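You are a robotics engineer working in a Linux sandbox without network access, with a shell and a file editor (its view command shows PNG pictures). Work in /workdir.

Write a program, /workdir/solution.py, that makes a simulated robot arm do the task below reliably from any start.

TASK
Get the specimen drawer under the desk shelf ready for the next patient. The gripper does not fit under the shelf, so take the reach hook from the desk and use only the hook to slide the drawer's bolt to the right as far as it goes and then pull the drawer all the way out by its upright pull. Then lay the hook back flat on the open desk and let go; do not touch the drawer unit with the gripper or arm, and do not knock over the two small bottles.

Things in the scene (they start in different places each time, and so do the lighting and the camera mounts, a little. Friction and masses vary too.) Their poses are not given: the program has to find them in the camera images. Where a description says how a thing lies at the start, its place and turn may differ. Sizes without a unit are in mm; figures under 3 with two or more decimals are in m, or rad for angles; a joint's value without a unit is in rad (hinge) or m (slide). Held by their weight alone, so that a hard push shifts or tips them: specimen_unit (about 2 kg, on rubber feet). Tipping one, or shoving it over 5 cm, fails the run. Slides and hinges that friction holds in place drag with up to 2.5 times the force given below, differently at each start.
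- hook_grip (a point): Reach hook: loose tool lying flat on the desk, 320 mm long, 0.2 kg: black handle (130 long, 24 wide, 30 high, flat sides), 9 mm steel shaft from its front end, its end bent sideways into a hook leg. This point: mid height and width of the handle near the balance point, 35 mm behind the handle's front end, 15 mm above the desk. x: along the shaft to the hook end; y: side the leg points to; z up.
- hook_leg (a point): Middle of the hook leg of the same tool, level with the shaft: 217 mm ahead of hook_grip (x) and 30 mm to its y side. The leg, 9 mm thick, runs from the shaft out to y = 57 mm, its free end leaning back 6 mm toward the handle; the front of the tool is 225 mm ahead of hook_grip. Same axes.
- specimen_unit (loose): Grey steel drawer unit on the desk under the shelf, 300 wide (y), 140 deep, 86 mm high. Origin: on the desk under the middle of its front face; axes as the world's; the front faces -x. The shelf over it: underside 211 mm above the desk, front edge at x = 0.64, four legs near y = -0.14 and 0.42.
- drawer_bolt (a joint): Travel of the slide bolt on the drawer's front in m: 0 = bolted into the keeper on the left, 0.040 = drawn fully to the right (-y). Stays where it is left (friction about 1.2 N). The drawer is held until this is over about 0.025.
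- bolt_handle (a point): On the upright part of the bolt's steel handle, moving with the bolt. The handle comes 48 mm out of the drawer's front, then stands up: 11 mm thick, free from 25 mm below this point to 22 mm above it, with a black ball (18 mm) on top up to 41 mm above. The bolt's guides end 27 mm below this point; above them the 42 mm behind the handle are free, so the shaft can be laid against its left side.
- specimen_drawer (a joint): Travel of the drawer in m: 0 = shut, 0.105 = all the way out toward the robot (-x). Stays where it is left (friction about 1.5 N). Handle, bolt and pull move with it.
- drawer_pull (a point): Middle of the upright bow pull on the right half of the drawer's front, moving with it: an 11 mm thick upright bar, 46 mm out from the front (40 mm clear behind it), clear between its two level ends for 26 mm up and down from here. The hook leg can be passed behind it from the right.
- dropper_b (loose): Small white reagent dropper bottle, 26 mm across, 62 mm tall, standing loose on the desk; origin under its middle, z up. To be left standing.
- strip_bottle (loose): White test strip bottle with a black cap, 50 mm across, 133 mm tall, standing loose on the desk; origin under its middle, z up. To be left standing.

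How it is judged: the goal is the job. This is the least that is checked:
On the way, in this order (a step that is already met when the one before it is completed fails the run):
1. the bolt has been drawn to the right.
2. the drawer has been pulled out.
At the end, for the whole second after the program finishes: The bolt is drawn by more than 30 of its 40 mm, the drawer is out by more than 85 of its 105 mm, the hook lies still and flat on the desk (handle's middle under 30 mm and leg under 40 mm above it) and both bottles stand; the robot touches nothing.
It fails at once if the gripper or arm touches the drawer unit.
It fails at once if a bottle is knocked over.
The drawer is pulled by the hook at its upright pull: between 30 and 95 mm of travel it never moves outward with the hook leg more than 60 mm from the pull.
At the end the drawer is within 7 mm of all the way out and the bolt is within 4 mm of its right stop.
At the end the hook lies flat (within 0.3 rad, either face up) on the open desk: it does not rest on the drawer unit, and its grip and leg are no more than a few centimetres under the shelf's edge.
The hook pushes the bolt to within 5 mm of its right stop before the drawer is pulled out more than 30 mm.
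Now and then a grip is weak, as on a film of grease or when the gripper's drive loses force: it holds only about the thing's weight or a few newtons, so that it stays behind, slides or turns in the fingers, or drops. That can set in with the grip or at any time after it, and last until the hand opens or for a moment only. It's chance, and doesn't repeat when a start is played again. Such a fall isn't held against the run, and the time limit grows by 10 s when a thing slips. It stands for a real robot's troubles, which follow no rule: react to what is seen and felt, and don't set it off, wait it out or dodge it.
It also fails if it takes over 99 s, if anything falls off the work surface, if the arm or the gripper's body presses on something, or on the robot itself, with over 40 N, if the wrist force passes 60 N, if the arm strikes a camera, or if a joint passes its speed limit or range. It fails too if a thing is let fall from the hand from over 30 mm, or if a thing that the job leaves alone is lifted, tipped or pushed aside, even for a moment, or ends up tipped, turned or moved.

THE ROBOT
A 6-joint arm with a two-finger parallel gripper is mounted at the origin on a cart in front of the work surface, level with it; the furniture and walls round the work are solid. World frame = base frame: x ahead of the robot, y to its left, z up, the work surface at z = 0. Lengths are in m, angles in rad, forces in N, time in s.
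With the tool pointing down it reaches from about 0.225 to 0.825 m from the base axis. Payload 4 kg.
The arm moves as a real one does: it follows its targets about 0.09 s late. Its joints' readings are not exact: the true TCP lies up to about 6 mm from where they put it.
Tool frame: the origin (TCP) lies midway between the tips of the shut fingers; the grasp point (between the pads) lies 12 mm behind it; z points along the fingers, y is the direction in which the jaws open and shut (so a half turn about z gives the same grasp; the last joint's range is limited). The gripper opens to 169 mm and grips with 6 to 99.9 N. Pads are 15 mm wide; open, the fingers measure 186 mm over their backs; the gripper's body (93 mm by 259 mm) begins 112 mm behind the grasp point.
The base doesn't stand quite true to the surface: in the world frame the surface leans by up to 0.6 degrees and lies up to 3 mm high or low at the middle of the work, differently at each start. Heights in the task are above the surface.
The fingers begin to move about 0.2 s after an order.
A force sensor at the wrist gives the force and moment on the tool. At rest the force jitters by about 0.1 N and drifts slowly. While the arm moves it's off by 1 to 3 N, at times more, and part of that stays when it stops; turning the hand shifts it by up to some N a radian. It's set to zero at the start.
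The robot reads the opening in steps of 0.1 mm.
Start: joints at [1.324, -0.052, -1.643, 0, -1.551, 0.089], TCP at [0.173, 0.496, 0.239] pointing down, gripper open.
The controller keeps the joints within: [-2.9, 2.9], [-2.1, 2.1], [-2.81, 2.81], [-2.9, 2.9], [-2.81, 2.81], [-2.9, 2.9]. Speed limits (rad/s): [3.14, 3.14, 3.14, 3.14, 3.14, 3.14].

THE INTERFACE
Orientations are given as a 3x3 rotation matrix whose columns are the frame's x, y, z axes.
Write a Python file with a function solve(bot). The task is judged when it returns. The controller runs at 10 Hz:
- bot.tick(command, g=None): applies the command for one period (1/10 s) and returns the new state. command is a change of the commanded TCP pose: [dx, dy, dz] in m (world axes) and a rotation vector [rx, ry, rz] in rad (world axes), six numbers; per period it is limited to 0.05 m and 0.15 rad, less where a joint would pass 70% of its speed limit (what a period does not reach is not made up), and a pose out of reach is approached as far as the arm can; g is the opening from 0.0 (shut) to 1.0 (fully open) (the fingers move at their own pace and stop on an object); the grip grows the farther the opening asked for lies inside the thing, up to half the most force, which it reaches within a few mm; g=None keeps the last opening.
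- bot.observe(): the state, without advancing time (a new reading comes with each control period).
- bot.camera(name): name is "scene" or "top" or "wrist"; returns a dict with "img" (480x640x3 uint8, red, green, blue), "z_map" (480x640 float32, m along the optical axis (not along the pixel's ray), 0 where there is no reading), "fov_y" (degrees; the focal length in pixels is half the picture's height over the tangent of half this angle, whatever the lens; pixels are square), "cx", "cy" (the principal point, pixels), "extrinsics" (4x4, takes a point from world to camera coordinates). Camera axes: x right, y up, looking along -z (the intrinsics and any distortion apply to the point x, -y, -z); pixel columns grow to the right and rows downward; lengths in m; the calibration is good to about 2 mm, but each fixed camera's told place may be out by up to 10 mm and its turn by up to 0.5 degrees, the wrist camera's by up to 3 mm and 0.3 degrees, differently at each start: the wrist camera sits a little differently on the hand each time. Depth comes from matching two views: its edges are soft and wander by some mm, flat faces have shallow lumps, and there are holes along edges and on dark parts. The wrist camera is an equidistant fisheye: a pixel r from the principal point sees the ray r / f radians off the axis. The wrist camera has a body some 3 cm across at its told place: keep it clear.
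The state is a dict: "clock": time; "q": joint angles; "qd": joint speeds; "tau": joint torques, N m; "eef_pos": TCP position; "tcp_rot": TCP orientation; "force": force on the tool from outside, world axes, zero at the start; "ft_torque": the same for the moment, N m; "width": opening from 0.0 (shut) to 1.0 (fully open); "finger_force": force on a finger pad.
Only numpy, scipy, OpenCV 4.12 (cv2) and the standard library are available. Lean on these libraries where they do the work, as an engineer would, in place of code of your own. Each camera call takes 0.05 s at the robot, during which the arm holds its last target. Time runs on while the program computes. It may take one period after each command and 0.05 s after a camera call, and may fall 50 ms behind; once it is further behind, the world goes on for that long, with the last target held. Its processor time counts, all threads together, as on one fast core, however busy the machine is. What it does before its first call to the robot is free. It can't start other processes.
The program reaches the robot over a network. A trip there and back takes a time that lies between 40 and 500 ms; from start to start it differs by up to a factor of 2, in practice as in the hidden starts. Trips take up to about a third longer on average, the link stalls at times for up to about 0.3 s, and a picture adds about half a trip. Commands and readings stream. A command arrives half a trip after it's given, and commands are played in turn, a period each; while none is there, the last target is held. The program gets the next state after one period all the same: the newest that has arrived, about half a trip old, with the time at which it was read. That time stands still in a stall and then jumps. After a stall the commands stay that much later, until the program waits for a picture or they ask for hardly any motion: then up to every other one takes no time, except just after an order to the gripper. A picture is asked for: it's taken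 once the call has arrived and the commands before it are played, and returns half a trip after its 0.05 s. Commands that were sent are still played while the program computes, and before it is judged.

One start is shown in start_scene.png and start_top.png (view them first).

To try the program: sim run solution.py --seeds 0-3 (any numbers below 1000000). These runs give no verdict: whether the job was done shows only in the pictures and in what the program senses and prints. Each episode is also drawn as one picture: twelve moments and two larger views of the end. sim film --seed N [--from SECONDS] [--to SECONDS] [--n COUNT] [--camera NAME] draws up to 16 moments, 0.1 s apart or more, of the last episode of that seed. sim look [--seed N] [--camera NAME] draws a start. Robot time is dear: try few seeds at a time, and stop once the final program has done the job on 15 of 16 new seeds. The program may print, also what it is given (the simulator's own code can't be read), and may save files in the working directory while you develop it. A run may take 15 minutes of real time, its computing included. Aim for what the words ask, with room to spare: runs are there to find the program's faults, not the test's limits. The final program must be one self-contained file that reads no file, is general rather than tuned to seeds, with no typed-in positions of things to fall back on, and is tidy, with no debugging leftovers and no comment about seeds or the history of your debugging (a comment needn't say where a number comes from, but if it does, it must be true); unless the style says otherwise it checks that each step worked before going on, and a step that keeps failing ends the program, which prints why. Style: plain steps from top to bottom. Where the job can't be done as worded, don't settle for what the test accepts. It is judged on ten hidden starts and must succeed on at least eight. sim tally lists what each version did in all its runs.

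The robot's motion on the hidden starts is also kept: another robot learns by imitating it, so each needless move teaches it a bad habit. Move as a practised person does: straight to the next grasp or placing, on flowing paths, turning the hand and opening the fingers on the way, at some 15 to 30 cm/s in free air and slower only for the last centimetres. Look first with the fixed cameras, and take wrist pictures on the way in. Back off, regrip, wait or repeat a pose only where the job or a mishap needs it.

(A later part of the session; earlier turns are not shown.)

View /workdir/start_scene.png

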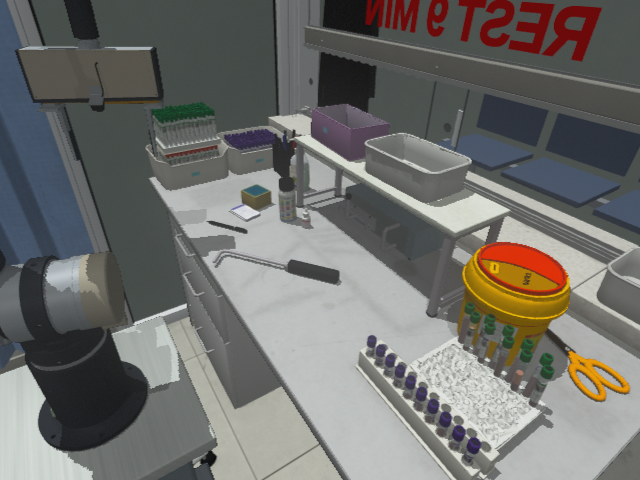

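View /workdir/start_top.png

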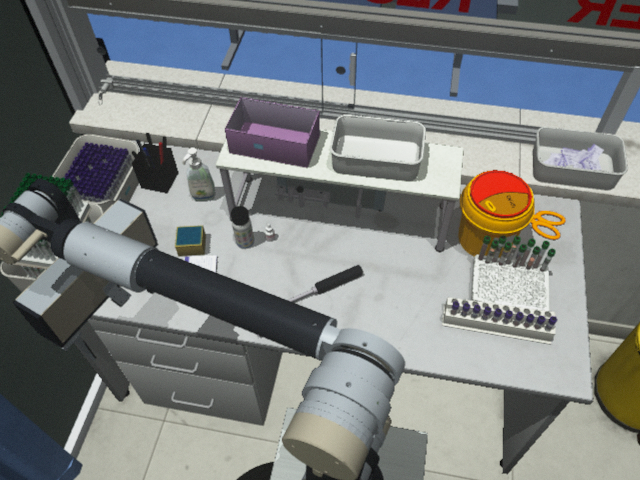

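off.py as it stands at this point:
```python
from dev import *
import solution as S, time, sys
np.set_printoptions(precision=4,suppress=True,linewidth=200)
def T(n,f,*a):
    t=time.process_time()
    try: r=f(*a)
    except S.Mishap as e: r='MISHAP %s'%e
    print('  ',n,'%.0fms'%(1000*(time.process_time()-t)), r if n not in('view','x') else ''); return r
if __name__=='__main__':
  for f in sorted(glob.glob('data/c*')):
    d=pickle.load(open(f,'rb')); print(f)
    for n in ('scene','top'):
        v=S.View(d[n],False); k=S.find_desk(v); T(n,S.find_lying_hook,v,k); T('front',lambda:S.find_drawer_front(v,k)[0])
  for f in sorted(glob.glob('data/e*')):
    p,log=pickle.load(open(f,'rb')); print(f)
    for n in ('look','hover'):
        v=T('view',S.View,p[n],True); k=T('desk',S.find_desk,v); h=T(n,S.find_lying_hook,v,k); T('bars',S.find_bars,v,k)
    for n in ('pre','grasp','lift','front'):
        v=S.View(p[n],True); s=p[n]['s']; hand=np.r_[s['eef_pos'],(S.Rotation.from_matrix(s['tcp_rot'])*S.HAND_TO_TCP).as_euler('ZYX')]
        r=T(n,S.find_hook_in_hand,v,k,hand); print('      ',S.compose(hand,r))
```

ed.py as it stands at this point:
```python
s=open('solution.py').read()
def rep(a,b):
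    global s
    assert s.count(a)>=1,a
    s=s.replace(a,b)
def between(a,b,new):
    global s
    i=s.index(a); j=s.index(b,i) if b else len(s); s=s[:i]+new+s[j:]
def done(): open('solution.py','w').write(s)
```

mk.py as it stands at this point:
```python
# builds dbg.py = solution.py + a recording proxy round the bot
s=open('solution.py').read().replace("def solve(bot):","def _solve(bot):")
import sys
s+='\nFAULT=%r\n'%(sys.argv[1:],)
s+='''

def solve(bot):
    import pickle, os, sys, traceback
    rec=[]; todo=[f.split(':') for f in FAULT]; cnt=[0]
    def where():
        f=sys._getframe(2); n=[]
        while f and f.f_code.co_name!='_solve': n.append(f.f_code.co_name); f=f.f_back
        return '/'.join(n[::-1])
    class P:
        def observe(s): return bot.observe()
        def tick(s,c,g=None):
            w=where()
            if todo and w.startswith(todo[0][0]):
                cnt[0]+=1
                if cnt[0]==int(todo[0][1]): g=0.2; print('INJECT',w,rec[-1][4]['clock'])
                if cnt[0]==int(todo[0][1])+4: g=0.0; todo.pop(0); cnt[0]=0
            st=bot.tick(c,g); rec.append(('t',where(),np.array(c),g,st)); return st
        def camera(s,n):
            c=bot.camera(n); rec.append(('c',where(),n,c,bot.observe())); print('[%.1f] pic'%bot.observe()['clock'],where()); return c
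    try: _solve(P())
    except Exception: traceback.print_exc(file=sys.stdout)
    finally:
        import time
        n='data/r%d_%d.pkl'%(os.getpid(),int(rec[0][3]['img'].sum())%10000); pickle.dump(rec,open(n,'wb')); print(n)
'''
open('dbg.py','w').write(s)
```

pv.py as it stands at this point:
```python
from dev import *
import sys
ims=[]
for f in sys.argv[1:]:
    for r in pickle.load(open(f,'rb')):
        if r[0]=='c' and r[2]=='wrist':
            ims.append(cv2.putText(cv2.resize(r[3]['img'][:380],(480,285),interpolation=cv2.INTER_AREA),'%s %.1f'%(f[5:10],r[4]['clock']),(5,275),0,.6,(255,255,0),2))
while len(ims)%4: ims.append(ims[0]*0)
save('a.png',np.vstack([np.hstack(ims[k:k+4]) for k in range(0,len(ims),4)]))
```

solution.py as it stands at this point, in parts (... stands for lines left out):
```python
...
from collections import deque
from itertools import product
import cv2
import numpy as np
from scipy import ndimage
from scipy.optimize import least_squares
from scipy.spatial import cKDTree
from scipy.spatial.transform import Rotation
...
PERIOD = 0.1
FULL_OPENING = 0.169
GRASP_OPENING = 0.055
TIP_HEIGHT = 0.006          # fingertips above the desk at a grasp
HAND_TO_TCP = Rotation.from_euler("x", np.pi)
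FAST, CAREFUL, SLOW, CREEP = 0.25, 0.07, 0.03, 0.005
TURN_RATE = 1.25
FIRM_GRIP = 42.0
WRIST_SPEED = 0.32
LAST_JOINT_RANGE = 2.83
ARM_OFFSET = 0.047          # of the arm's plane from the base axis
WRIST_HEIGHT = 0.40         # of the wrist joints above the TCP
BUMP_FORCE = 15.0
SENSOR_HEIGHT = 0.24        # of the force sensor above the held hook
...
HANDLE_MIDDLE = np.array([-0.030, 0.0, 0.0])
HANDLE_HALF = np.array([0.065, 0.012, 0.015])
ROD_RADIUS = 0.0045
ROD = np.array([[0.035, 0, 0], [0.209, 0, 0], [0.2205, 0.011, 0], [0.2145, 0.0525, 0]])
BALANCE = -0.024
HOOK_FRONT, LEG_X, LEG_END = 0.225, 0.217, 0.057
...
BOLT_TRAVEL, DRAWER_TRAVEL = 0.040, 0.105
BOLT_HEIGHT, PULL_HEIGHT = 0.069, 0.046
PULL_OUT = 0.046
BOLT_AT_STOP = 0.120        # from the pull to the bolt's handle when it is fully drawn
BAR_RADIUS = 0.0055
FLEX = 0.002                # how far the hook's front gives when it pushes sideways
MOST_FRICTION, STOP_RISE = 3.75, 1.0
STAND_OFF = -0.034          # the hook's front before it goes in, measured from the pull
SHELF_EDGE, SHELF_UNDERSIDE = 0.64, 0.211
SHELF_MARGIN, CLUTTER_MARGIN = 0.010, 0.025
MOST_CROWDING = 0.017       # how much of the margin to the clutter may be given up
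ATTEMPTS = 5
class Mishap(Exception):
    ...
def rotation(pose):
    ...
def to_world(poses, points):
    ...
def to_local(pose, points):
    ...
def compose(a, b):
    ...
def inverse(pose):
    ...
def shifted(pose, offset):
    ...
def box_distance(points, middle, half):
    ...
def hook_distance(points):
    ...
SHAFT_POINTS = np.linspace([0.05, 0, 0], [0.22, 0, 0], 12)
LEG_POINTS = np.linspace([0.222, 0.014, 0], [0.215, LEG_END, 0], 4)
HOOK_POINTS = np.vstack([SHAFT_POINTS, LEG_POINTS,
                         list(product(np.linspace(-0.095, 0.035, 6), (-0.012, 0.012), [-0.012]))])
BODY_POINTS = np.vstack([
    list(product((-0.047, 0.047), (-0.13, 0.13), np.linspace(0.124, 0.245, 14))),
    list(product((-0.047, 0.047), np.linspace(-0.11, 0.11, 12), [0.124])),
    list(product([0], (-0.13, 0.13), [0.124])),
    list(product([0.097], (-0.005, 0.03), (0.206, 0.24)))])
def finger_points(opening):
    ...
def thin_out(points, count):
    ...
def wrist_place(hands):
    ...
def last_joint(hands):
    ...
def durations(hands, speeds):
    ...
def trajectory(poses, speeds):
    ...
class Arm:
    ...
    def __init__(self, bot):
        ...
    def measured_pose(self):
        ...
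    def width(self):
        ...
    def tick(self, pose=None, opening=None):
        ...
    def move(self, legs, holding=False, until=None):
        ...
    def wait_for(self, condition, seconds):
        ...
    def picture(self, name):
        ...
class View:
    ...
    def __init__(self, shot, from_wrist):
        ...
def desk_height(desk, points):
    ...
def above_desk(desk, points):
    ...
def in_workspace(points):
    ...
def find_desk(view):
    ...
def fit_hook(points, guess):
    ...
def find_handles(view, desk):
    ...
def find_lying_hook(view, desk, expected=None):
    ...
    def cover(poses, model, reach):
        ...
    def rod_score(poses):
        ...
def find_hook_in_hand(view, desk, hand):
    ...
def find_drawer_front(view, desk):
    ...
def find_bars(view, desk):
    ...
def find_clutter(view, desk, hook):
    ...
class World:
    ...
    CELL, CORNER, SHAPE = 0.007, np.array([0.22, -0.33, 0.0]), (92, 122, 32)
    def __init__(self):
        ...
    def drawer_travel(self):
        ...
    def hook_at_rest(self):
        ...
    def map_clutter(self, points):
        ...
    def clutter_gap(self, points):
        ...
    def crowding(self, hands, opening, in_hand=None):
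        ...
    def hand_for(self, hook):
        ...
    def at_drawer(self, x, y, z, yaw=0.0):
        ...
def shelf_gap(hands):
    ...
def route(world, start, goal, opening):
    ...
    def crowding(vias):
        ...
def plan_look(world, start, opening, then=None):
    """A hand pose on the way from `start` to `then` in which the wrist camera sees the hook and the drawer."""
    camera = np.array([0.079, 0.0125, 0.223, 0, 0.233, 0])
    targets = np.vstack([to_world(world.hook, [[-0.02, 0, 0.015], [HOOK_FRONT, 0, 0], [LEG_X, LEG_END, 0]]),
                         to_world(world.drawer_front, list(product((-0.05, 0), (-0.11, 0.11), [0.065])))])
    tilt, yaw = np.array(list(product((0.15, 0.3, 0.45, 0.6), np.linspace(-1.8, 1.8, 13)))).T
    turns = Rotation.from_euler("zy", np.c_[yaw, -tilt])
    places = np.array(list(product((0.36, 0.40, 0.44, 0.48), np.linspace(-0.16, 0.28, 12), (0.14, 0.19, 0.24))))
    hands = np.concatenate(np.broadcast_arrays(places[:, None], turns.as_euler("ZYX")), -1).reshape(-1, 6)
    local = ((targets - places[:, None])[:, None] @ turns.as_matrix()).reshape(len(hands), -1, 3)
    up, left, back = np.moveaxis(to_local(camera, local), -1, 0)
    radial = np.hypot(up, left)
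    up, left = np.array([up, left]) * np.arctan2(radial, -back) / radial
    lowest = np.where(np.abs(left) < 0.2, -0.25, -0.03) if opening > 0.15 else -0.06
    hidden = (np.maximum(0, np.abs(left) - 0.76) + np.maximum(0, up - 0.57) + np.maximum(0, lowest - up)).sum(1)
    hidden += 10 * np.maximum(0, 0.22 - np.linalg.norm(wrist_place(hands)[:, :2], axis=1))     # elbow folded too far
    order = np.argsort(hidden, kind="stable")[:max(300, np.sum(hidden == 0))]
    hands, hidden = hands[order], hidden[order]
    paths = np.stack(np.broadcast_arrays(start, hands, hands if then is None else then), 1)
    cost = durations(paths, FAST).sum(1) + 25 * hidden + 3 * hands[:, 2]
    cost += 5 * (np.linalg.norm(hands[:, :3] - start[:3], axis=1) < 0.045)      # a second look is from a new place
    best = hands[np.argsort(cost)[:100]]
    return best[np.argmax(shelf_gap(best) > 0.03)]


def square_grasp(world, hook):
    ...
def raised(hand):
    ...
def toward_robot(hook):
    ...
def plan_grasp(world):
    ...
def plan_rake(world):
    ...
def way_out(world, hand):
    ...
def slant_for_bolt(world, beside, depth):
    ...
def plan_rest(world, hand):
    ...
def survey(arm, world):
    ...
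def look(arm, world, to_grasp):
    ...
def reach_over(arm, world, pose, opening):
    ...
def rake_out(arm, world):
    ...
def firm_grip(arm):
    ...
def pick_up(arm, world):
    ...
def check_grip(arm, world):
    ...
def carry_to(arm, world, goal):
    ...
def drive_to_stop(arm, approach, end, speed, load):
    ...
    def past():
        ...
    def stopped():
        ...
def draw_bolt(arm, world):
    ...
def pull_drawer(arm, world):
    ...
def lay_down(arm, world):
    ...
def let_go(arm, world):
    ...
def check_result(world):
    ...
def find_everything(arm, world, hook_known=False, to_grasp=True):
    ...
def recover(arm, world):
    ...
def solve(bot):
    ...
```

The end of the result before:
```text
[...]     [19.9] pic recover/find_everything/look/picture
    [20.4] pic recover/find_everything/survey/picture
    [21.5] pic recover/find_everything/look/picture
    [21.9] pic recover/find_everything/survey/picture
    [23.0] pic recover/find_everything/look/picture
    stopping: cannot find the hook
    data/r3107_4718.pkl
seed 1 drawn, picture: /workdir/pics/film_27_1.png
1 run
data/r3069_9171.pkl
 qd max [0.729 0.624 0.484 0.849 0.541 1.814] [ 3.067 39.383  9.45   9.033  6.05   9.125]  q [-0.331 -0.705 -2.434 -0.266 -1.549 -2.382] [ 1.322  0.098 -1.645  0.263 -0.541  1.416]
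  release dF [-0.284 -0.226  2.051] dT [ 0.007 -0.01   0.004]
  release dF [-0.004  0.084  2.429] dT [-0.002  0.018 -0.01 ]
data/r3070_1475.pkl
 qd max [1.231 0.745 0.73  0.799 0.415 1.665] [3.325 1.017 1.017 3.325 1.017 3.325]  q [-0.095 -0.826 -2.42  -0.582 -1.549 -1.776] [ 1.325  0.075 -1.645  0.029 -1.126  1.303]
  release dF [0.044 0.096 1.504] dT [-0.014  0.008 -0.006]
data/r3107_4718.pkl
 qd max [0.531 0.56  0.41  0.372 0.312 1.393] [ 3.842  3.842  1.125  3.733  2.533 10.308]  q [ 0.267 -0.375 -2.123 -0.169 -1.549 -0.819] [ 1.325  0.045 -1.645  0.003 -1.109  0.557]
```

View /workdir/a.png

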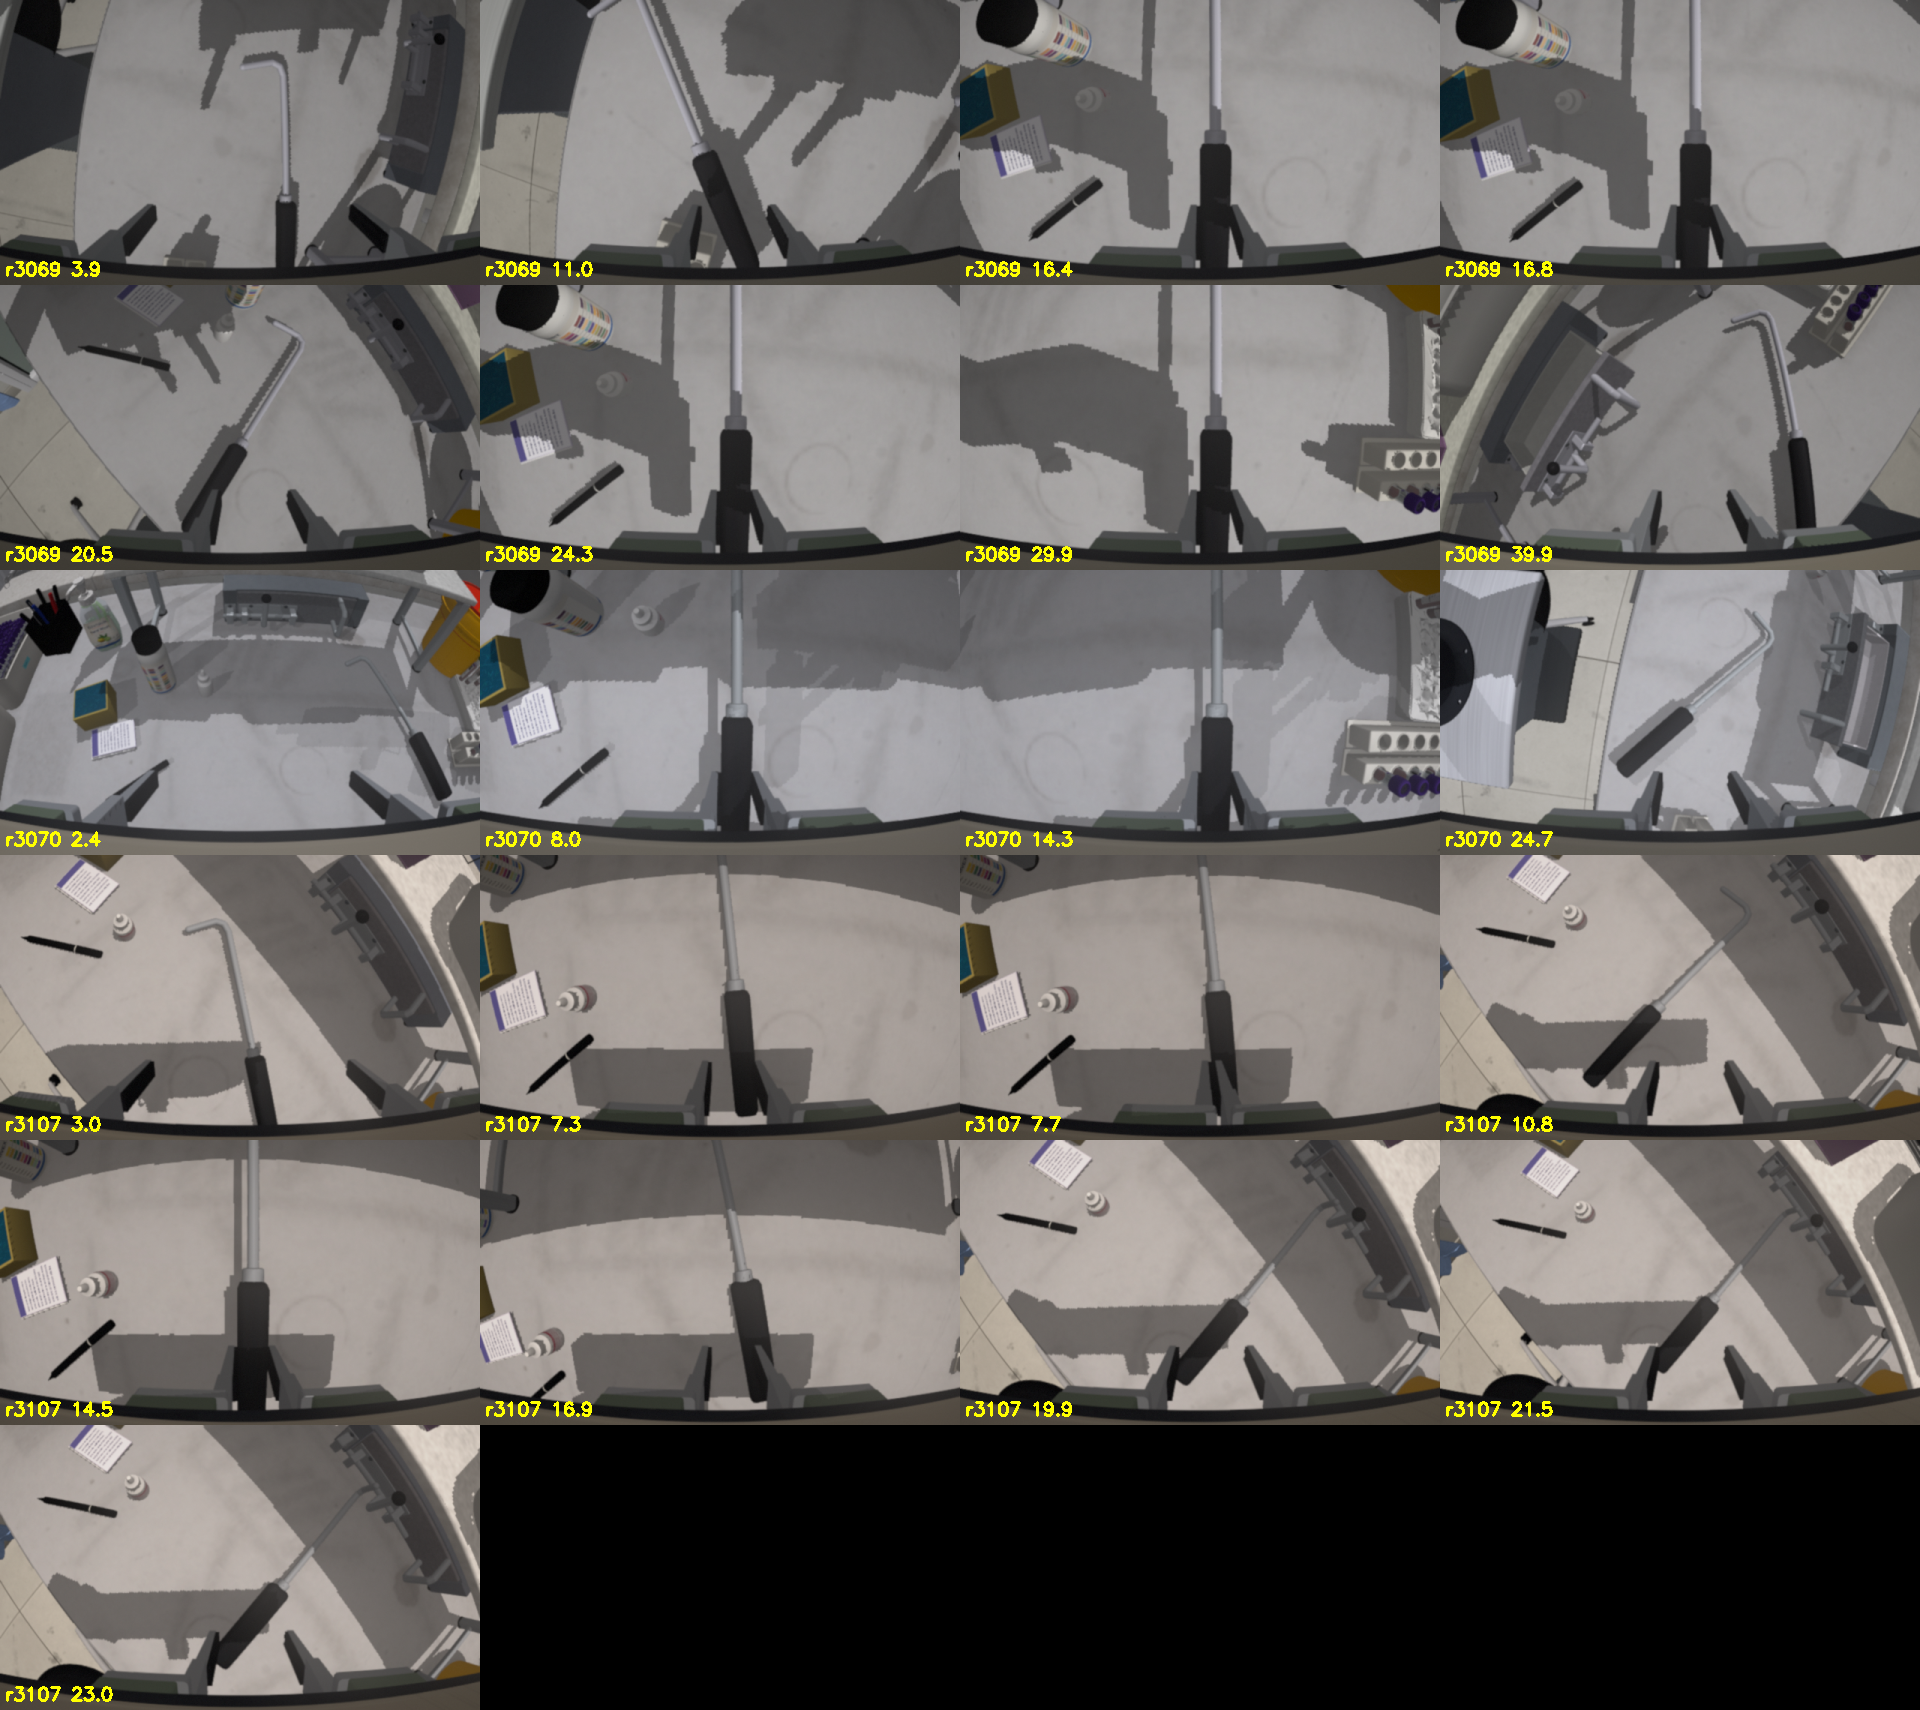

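```bash
cd /workdir; cat > d1.py <<'E'
from off import *
f=S.fit_hook
def g(p,guess):
    r=f(p,guess); print('   ',guess,'->',r)
    if r is not None:
        t=S.cKDTree(p); print('      leg',t.query(S.to_world(r,S.LEG_POINTS))[0],'shaft',t.query(S.to_world(r,S.SHAFT_POINTS))[0].round(3))
    return r
S.fit_hook=g
rec=pickle.load(open(sys.argv[1],'rb'))
for r in rec:
    if r[0]=='c' and r[4]['clock']>float(sys.argv[2]) and ('look' in r[1] or 'survey' in r[1]):
        v=S.View(r[3],r[2]=='wrist'); k=S.find_desk(v); T('%s %.1f'%(r[2],r[4]['clock']),S.find_lying_hook,v,k)
        if r[2]=='wrist': T('bars',S.find_bars,v,k); c=r[3]; h=S.above_desk(k,v.points); sh=v.sharp
h[~sh]=np.nan
save('a.png',cv2.resize(np.hstack([np.clip(c['img']*1.6,0,255).astype(np.uint8)[:380,260:],jet(h,0,.1)[:380,260:]]),None,fx=2.4,fy=2.4))
E
python3 d1.py data/r3107* 17
```

View /workdir/a.png

```text
    [0.5049 0.1356 0.0132 0.225  0.     0.    ] -> [ 0.5141  0.1392  0.0067  0.2041  0.0086 -0.    ]
      leg [0.0181 0.0235 0.023  0.0267] shaft [0.003 0.004 0.003 0.002 0.003 0.005 0.003 0.003 0.003 0.003 0.004 0.011]
   scene 18.0 106ms [ 0.5141  0.1392  0.0067  0.2041  0.0086 -0.    ]
    [0.5056 0.1464 0.0189 0.1933 0.     0.    ] -> [ 0.5086  0.1458  0.0134  0.1828 -0.0109 -0.    ]
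      leg [0.0146 0.0205 0.0185 0.0237] shaft [0.003 0.004 0.003 0.003 0.003 0.004 0.003 0.003 0.003 0.003 0.002 0.009]
    [ 0.7496  0.1077  0.0256  1.5412 -0.08    0.    ] -> [ 0.748   0.072   0.0358  1.5425 -0.043  -0.0002]
      leg [0.0292 0.029  0.0323 0.0408] shaft [0.004 0.003 0.01  0.004 0.003 0.003 0.002 0.003 0.005 0.002 0.008 0.024]
    [ 0.6941 -0.1371  0.0259  0.0639 -0.08    0.    ] -> [ 0.6783 -0.1384  0.0216  0.0732 -0.1555 -0.0011]
      leg [0.0679 0.0715 0.0776 0.0857] shaft [0.006 0.005 0.003 0.001 0.002 0.001 0.011 0.02  0.031 0.042 0.052 0.064]
    [ 0.7544  0.0542  0.0185 -1.3604  0.     -0.    ] -> [ 0.7462  0.0857  0.0296 -1.4654  0.0453 -0.0011]
      leg [0.0081 0.0011 0.0054 0.0176] shaft [0.006 0.005 0.009 0.002 0.005 0.019 0.034 0.049 0.047 0.033 0.021 0.016]
   wrist 19.9 222ms MISHAP cannot find the hook
   bars 10ms (array([0.7127, 0.0387, 0.0036, 0.0093, 0.    , 0.    ]), np.float64(0.12471252817510062))
    [0.5026 0.1337 0.0133 0.2218 0.     0.    ] -> [ 0.5155  0.14    0.009   0.2099 -0.0143 -0.0001]
      leg [0.0082 0.0168 0.0167 0.0244] shaft [0.005 0.003 0.002 0.002 0.002 0.003 0.003 0.003 0.003 0.004 0.004 0.01 ]
   scene 20.4 70ms [ 0.5155  0.14    0.009   0.2099 -0.0143 -0.0001]
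    [0.5077 0.1455 0.019  0.1693 0.     0.    ] -> [ 0.5076  0.1452  0.0135  0.1884 -0.007  -0.    ]
      leg [0.0133 0.018  0.0178 0.0251] shaft [0.005 0.003 0.003 0.003 0.004 0.003 0.002 0.003 0.003 0.004 0.003 0.008]
    [ 0.7478  0.104   0.0258  1.6108 -0.08    0.    ] -> [ 0.7483  0.1298  0.0368  1.5474 -0.0511  0.0048]
      leg [0.0841 0.086  0.0878 0.0903] shaft [0.005 0.005 0.003 0.003 0.004 0.003 0.004 0.019 0.034 0.05  0.065 0.08 ]
    [ 0.7518  0.0543  0.0258 -1.4508 -0.08   -0.    ] -> [ 0.7475  0.0703  0.0336 -1.488  -0.0287  0.0029]
      leg [0.0137 0.0196 0.0316 0.0452] shaft [0.007 0.003 0.004 0.004 0.016 0.03  0.041 0.047 0.032 0.017 0.003 0.011]
    [ 0.726  -0.1891  0.0261 -0.4486 -0.08   -0.    ] -> [ 0.6869 -0.1614  0.035  -0.5359  0.1322  0.0027]
      leg [0.0938 0.0969 0.102  0.1065] shaft [0.001 0.002 0.007 0.015 0.023 0.015 0.018 0.029 0.044 0.058 0.073 0.089]
   wrist 21.5 213ms MISHAP cannot find the hook
   bars 11ms (array([0.7115, 0.0366, 0.0037, 0.0078, 0.    , 0.    ]), np.float64(0.12588292587667552))
    [0.5036 0.1343 0.0131 0.213  0.     0.    ] -> [ 0.5148  0.1406  0.0081  0.2092 -0.0205 -0.    ]
      leg [0.0174 0.0174 0.0184 0.0263] shaft [0.003 0.001 0.003 0.003 0.004 0.002 0.005 0.003 0.004 0.006 0.004 0.01 ]
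   scene 21.9 76ms [ 0.5148  0.1406  0.0081  0.2092 -0.0205 -0.    ]
    [0.5069 0.1455 0.0189 0.1682 0.     0.    ] -> [ 0.5068  0.1453  0.0134  0.181  -0.0101 -0.    ]
      leg [0.0126 0.0229 0.0217 0.0259] shaft [0.004 0.004 0.002 0.003 0.004 0.004 0.003 0.004 0.003 0.003 0.003 0.006]
    [ 0.7482  0.1079  0.0256  1.584  -0.08    0.    ] -> [ 0.7479  0.1008  0.0364  1.5434 -0.0411  0.003 ]
      leg [0.0558 0.0578 0.0589 0.0633] shaft [0.01  0.005 0.003 0.004 0.003 0.004 0.005 0.003 0.006 0.021 0.036 0.051]
    [ 0.709  -0.134   0.0259 -0.0173 -0.08   -0.    ] -> [ 0.6894 -0.137   0.023   0.0474 -0.1395 -0.0051]
      leg [0.0997 0.1005 0.1033 0.1081] shaft [0.005 0.003 0.001 0.    0.004 0.008 0.02  0.035 0.051 0.066 0.081 0.097]
    [ 0.7642 -0.2364  0.0259  2.3035 -0.08    0.    ] -> [ 0.7422 -0.2075  0.0293  2.3119 -0.054  -0.0003]
      leg [0.1068 0.1066 0.1083 0.1119] shaft [0.013 0.014 0.001 0.003 0.005 0.013 0.028 0.043 0.058 0.074 0.089 0.105]
   wrist 23.0 208ms MISHAP cannot find the hook
   bars 11ms (array([0.7129, 0.038 , 0.0036, 0.0128, 0.    , 0.    ]), np.float64(0.1252743590642601))
```

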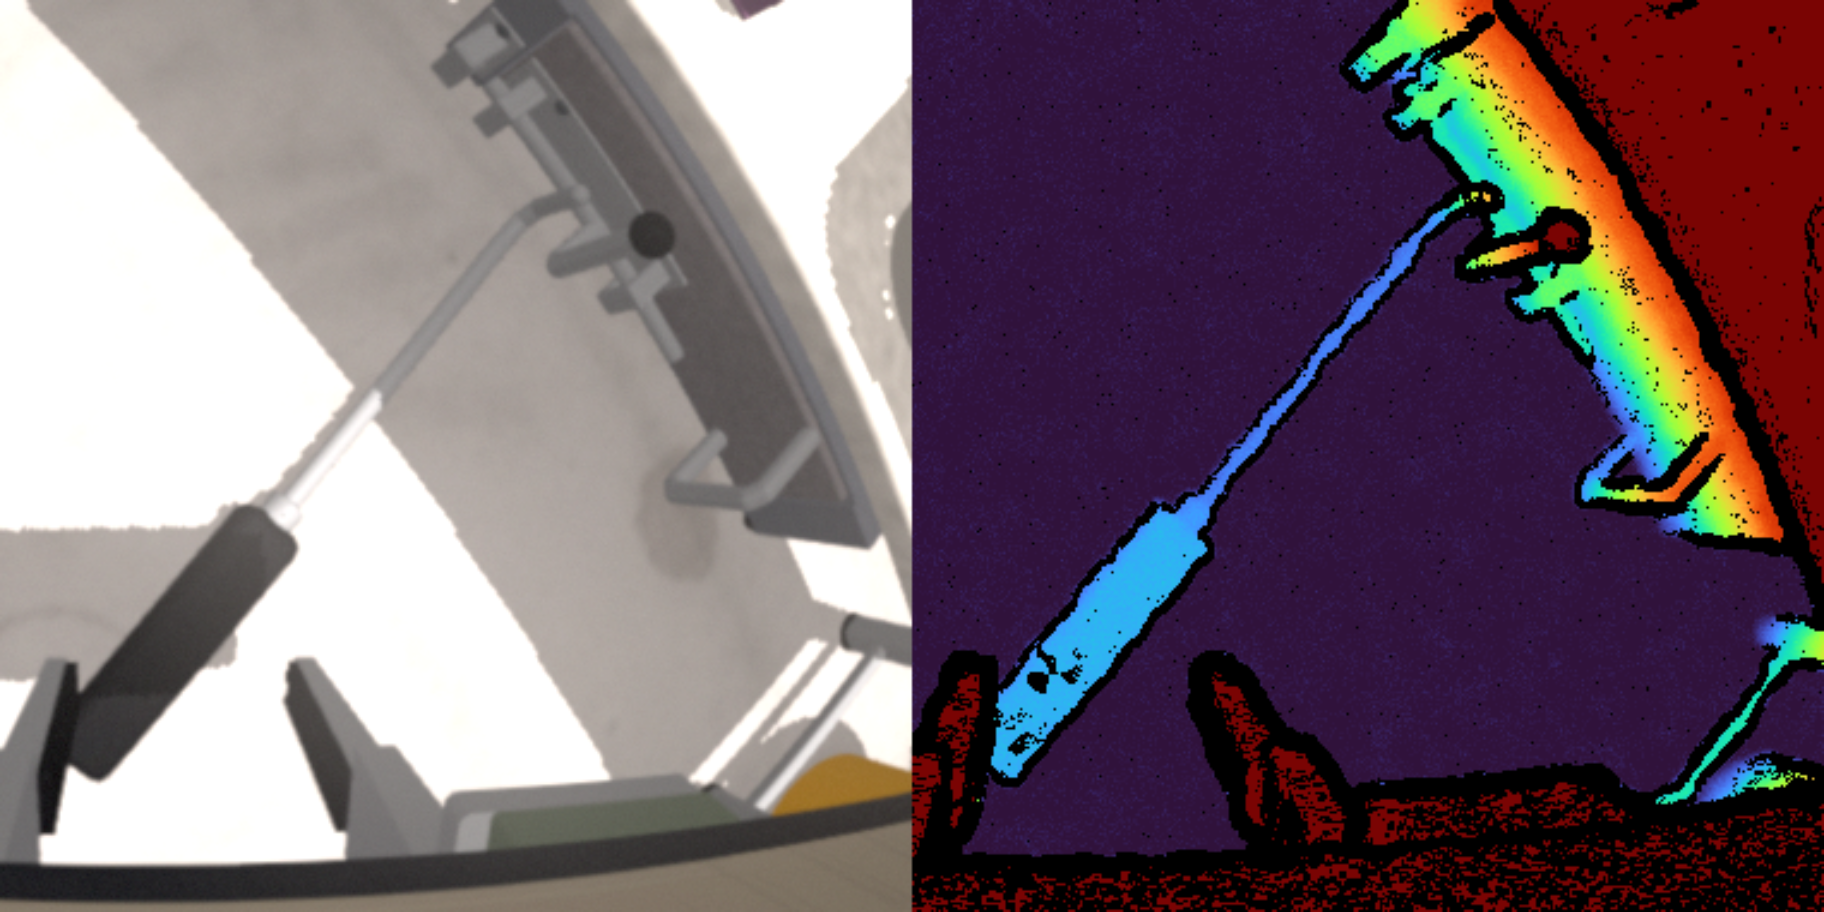

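```bash
cd /workdir; python3 - <<'E'
from ed import *
rep("25 * hidden + 3 * hands[:, 2]","25 * hidden + 3 * np.linalg.norm(hands[:, :3] - world.hook[:3], axis=1)")
done()
E
mv data/r* old/; python3 mk.py pull_drawer/drive:28; sim run dbg.py --seeds 3; python3 pv.py data/r*;  mv data/r* old/; python3 mk.py;  sim run dbg.py --seeds 75,91,104,58,68,50
```

View /workdir/a.png

```text
seed 3: ran (45.66 s, 0.64 s of it while the program computed)
  peaks (forces smoothed over 0.04 s; joint_speed as a share of its limit): {'wrist_N': 7.74, 'joint_speed': 0.49}
  printed:
    [0.3] pic find_everything/survey/picture
    [3.6] pic find_everything/look/picture
    grasp [ 0.451  0.04   0.007  0.873 -0.009 -0.   ] 0.055
    [8.0] pic draw_bolt/carry_to/check_grip/picture
    in hand [ 0.0223 -0.0002  0.0065  0.0123 -0.002   0.    ] 0.0236
    stop True 0.0002 4.32 3.08
    [13.9] pic pull_drawer/carry_to/check_grip/picture
    in hand [ 0.0212  0.0005  0.0068  0.013  -0.0025  0.0002] 0.0236
    INJECT pull_drawer/drive_to_stop/move/tick 16.6083
    mishap: the hook is turning in the fingers
    [18.1] pic recover/check_grip/picture
    could not put the hook down: the hook is out of the fingers
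    [19.4] pic recover/find_everything/survey/picture
    [21.4] pic recover/find_everything/look/picture
    grasp [ 0.412  0.02   0.009  0.01  -0.039  0.   ] 0.055
    [26.2] pic pull_drawer/carry_to/check_grip/picture
    in hand [ 0.0215  0.0004 -0.0058  0.0163 -0.0016 -0.    ] 0.0234
    mishap: the hook has slipped in the fingers
    [26.7] pic recover/check_grip/picture
    in hand [ 0.0219 -0.0004 -0.0045  0.0064 -0.0017 -0.0004] 0.0234
    [30.6] pic recover/find_everything/look/picture
    grasp [ 0.377 -0.046  0.007  0.022 -0.017 -0.   ] 0.055
    [34.4] pic pull_drawer/carry_to/check_grip/picture
    in hand [ 0.0221  0.0004  0.0081 -0.004   0.0019  0.    ] 0.0236
    stop True 0.0007 4.74 3.5
    [44.1] pic find_everything/look/picture
    seen: bolt drawn 39 mm, drawer out 109 mm
    done
    data/r3194_7593.pkl
seed 3 drawn, picture: /workdir/pics/film_28_3.png
1 run
seed 75: ran (24.15 s, 0.23 s of it while the program computed)
  peaks (forces smoothed over 0.04 s; joint_speed as a share of its limit): {'wrist_N': 7.84, 'joint_speed': 0.45}
  printed:
    [0.2] pic find_everything/survey/picture
    [3.3] pic find_everything/look/picture
    grasp [ 0.487  0.013  0.008  1.002 -0.007  0.   ] 0.055
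    [7.6] pic draw_bolt/carry_to/check_grip/picture
    in hand [ 0.0221  0.0011  0.0065  0.0004 -0.001   0.    ] 0.0236
    stop True -0.0019 3.53 2.34
    [12.8] pic pull_drawer/carry_to/check_grip/picture
    in hand [ 0.0214  0.0024  0.0067 -0.009   0.0009 -0.    ] 0.0236
    stop True 0.0001 3.41 1.91
    [22.7] pic find_everything/look/picture
    seen: bolt drawn 42 mm, drawer out 104 mm
    done
    data/r3229_4639.pkl
seed 91: ran (34.72 s, 0.42 s of it while the program computed)
  peaks (forces smoothed over 0.04 s; joint_speed as a share of its limit): {'wrist_N': 7.28, 'joint_speed': 0.45}
  printed:
    [0.3] pic find_everything/survey/picture
    [2.8] pic find_everything/look/picture
    grasp [0.444 0.138 0.009 1.521 0.003 0.   ] 0.055
    [7.5] pic draw_bolt/carry_to/check_grip/picture
    in hand [ 0.022  -0.0007  0.0072  0.0033 -0.0004 -0.    ] 0.0238
    mishap: the grip has gone weak
    [7.9] pic recover/check_grip/picture
    in hand [ 0.0223  0.0008  0.0074 -0.0018 -0.0003 -0.    ] 0.0238
    [11.8] pic recover/find_everything/look/picture
    grasp [ 0.38   0.285  0.008  0.168 -0.006  0.   ] 0.055
    [15.8] pic draw_bolt/carry_to/check_grip/picture
    in hand [ 0.0235 -0.0006  0.0084  0.0098 -0.0049 -0.0002] 0.0236
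    stop True 0.0045 2.93 1.79
    [22.3] pic pull_drawer/carry_to/check_grip/picture
    in hand [ 0.0225 -0.0011  0.0083  0.0084 -0.0009 -0.    ] 0.0236
    stop True 0.0027 4.9 3.04
    [33.2] pic find_everything/look/picture
    seen: bolt drawn 40 mm, drawer out 109 mm
    done
    data/r3231_5934.pkl
seed 104: ran (30.04 s, 0.28 s of it while the program computed)
  peaks (forces smoothed over 0.04 s; joint_speed as a share of its limit): {'wrist_N': 6.94, 'joint_speed': 0.7}
  printed:
    [0.3] pic find_everything/survey/picture
    [3.1] pic find_everything/look/picture
    [9.1] pic pick_up/rake_out/picture
    raked [ 0.0205  0.0048  0.0076  0.0321 -0.0042  0.0001] [ 0.631 -0.01   0.014 -0.361 -0.5    0.   ] [ 0.513  0.035  0.014 -0.361 -0.5    0.   ]
    grasp [ 0.48   0.044  0.01   1.242 -0.007 -0.   ] 0.055
    [13.2] pic draw_bolt/carry_to/check_grip/picture
    in hand [0.0234 0.0005 0.0077 0.017  0.0049 0.    ] 0.0236
    stop True -0.0032 3.19 2.03
    [18.2] pic pull_drawer/carry_to/check_grip/picture
    in hand [ 0.0234 -0.0003  0.008   0.0199  0.0047  0.0003] 0.0236
    stop True 0.0016 4.51 2.9
    [28.5] pic find_everything/look/picture
    seen: bolt drawn 39 mm, drawer out 105 mm
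    done
    data/r3234_3665.pkl
seed 58: ran (24.57 s, 0.33 s of it while the program computed)
  peaks (forces smoothed over 0.04 s; joint_speed as a share of its limit): {'wrist_N': 8.58, 'joint_speed': 0.42}
  printed:
    [0.2] pic find_everything/survey/picture
    [3.1] pic find_everything/look/picture
    grasp [ 0.499  0.106  0.01  -1.545  0.005 -0.   ] 0.072
    [8.1] pic draw_bolt/carry_to/check_grip/picture
    in hand [0.0276 0.001  0.0058 0.009  0.0018 0.0001] 0.0236
    stop True -0.0026 2.7 1.6
    [13.1] pic pull_drawer/carry_to/check_grip/picture
    in hand [ 0.027   0.0018  0.0057 -0.0027  0.0035 -0.    ] 0.0236
    stop True 0.0013 3.76 2.64
    [23.1] pic find_everything/look/picture
    seen: bolt drawn 41 mm, drawer out 106 mm
    done
    data/r3233_3460.pkl
seed 68: ran (23.67 s, 0.09 s of it while the program computed)
  peaks (forces smoothed over 0.04 s; joint_speed as a share of its limit): {'wrist_N': 7.31, 'joint_speed': 0.46}
  printed:
    [0.2] pic find_everything/survey/picture
    [3.0] pic find_everything/look/picture
    grasp [ 0.43   0.074  0.011 -0.834 -0.01  -0.   ] 0.055
    [7.1] pic draw_bolt/carry_to/check_grip/picture
    in hand [ 0.0224  0.0005  0.009   0.0178 -0.0005  0.0001] 0.0236
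    stop True -0.0033 2.32 1.27
    [11.8] pic pull_drawer/carry_to/check_grip/picture
    in hand [0.0225 0.0009 0.0088 0.0078 0.0001 0.    ] 0.0236
    stop True 0.0015 5.6 3.65
    [22.3] pic find_everything/look/picture
    seen: bolt drawn 41 mm, drawer out 109 mm
    done
    data/r3265_3029.pkl
seed 50: ran (30.18 s, 0.33 s of it while the program computed)
  peaks (forces smoothed over 0.04 s; joint_speed as a share of its limit): {'wrist_N': 9.11, 'joint_speed': 0.56}
  printed:
    [0.2] pic find_everything/survey/picture
    [3.1] pic find_everything/look/picture
    [8.5] pic pick_up/rake_out/picture
    raked [ 0.0246  0.002   0.0079 -0.0057 -0.0004  0.    ] [ 0.604  0.073  0.011 -0.028 -0.35   0.   ] [ 0.519  0.061  0.011 -0.028 -0.35   0.   ]
    grasp [ 0.491  0.062  0.008  1.537 -0.006  0.   ] 0.055
    [12.6] pic draw_bolt/carry_to/check_grip/picture
    in hand [ 0.0237 -0.0002  0.0079  0.0009  0.0001  0.0002] 0.0236
    stop True 0.0018 3.51 2.42
    [18.6] pic pull_drawer/carry_to/check_grip/picture
    in hand [ 0.0237 -0.0001  0.0084 -0.0035 -0.0003  0.    ] 0.0236
    stop True 0.0023 5.0 2.95
    [28.7] pic find_everything/look/picture
    seen: bolt drawn 40 mm, drawer out 105 mm
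    done
    data/r3268_6898.pkl
seed 50 drawn, picture: /workdir/pics/film_34_50.png
seed 58 drawn, picture: /workdir/pics/film_34_58.png
seed 68 drawn, picture: /workdir/pics/film_34_68.png
seed 75 drawn, picture: /workdir/pics/film_34_75.png
seed 91 drawn, picture: /workdir/pics/film_34_91.png
seed 104 drawn, picture: /workdir/pics/film_34_104.png
6 run
```

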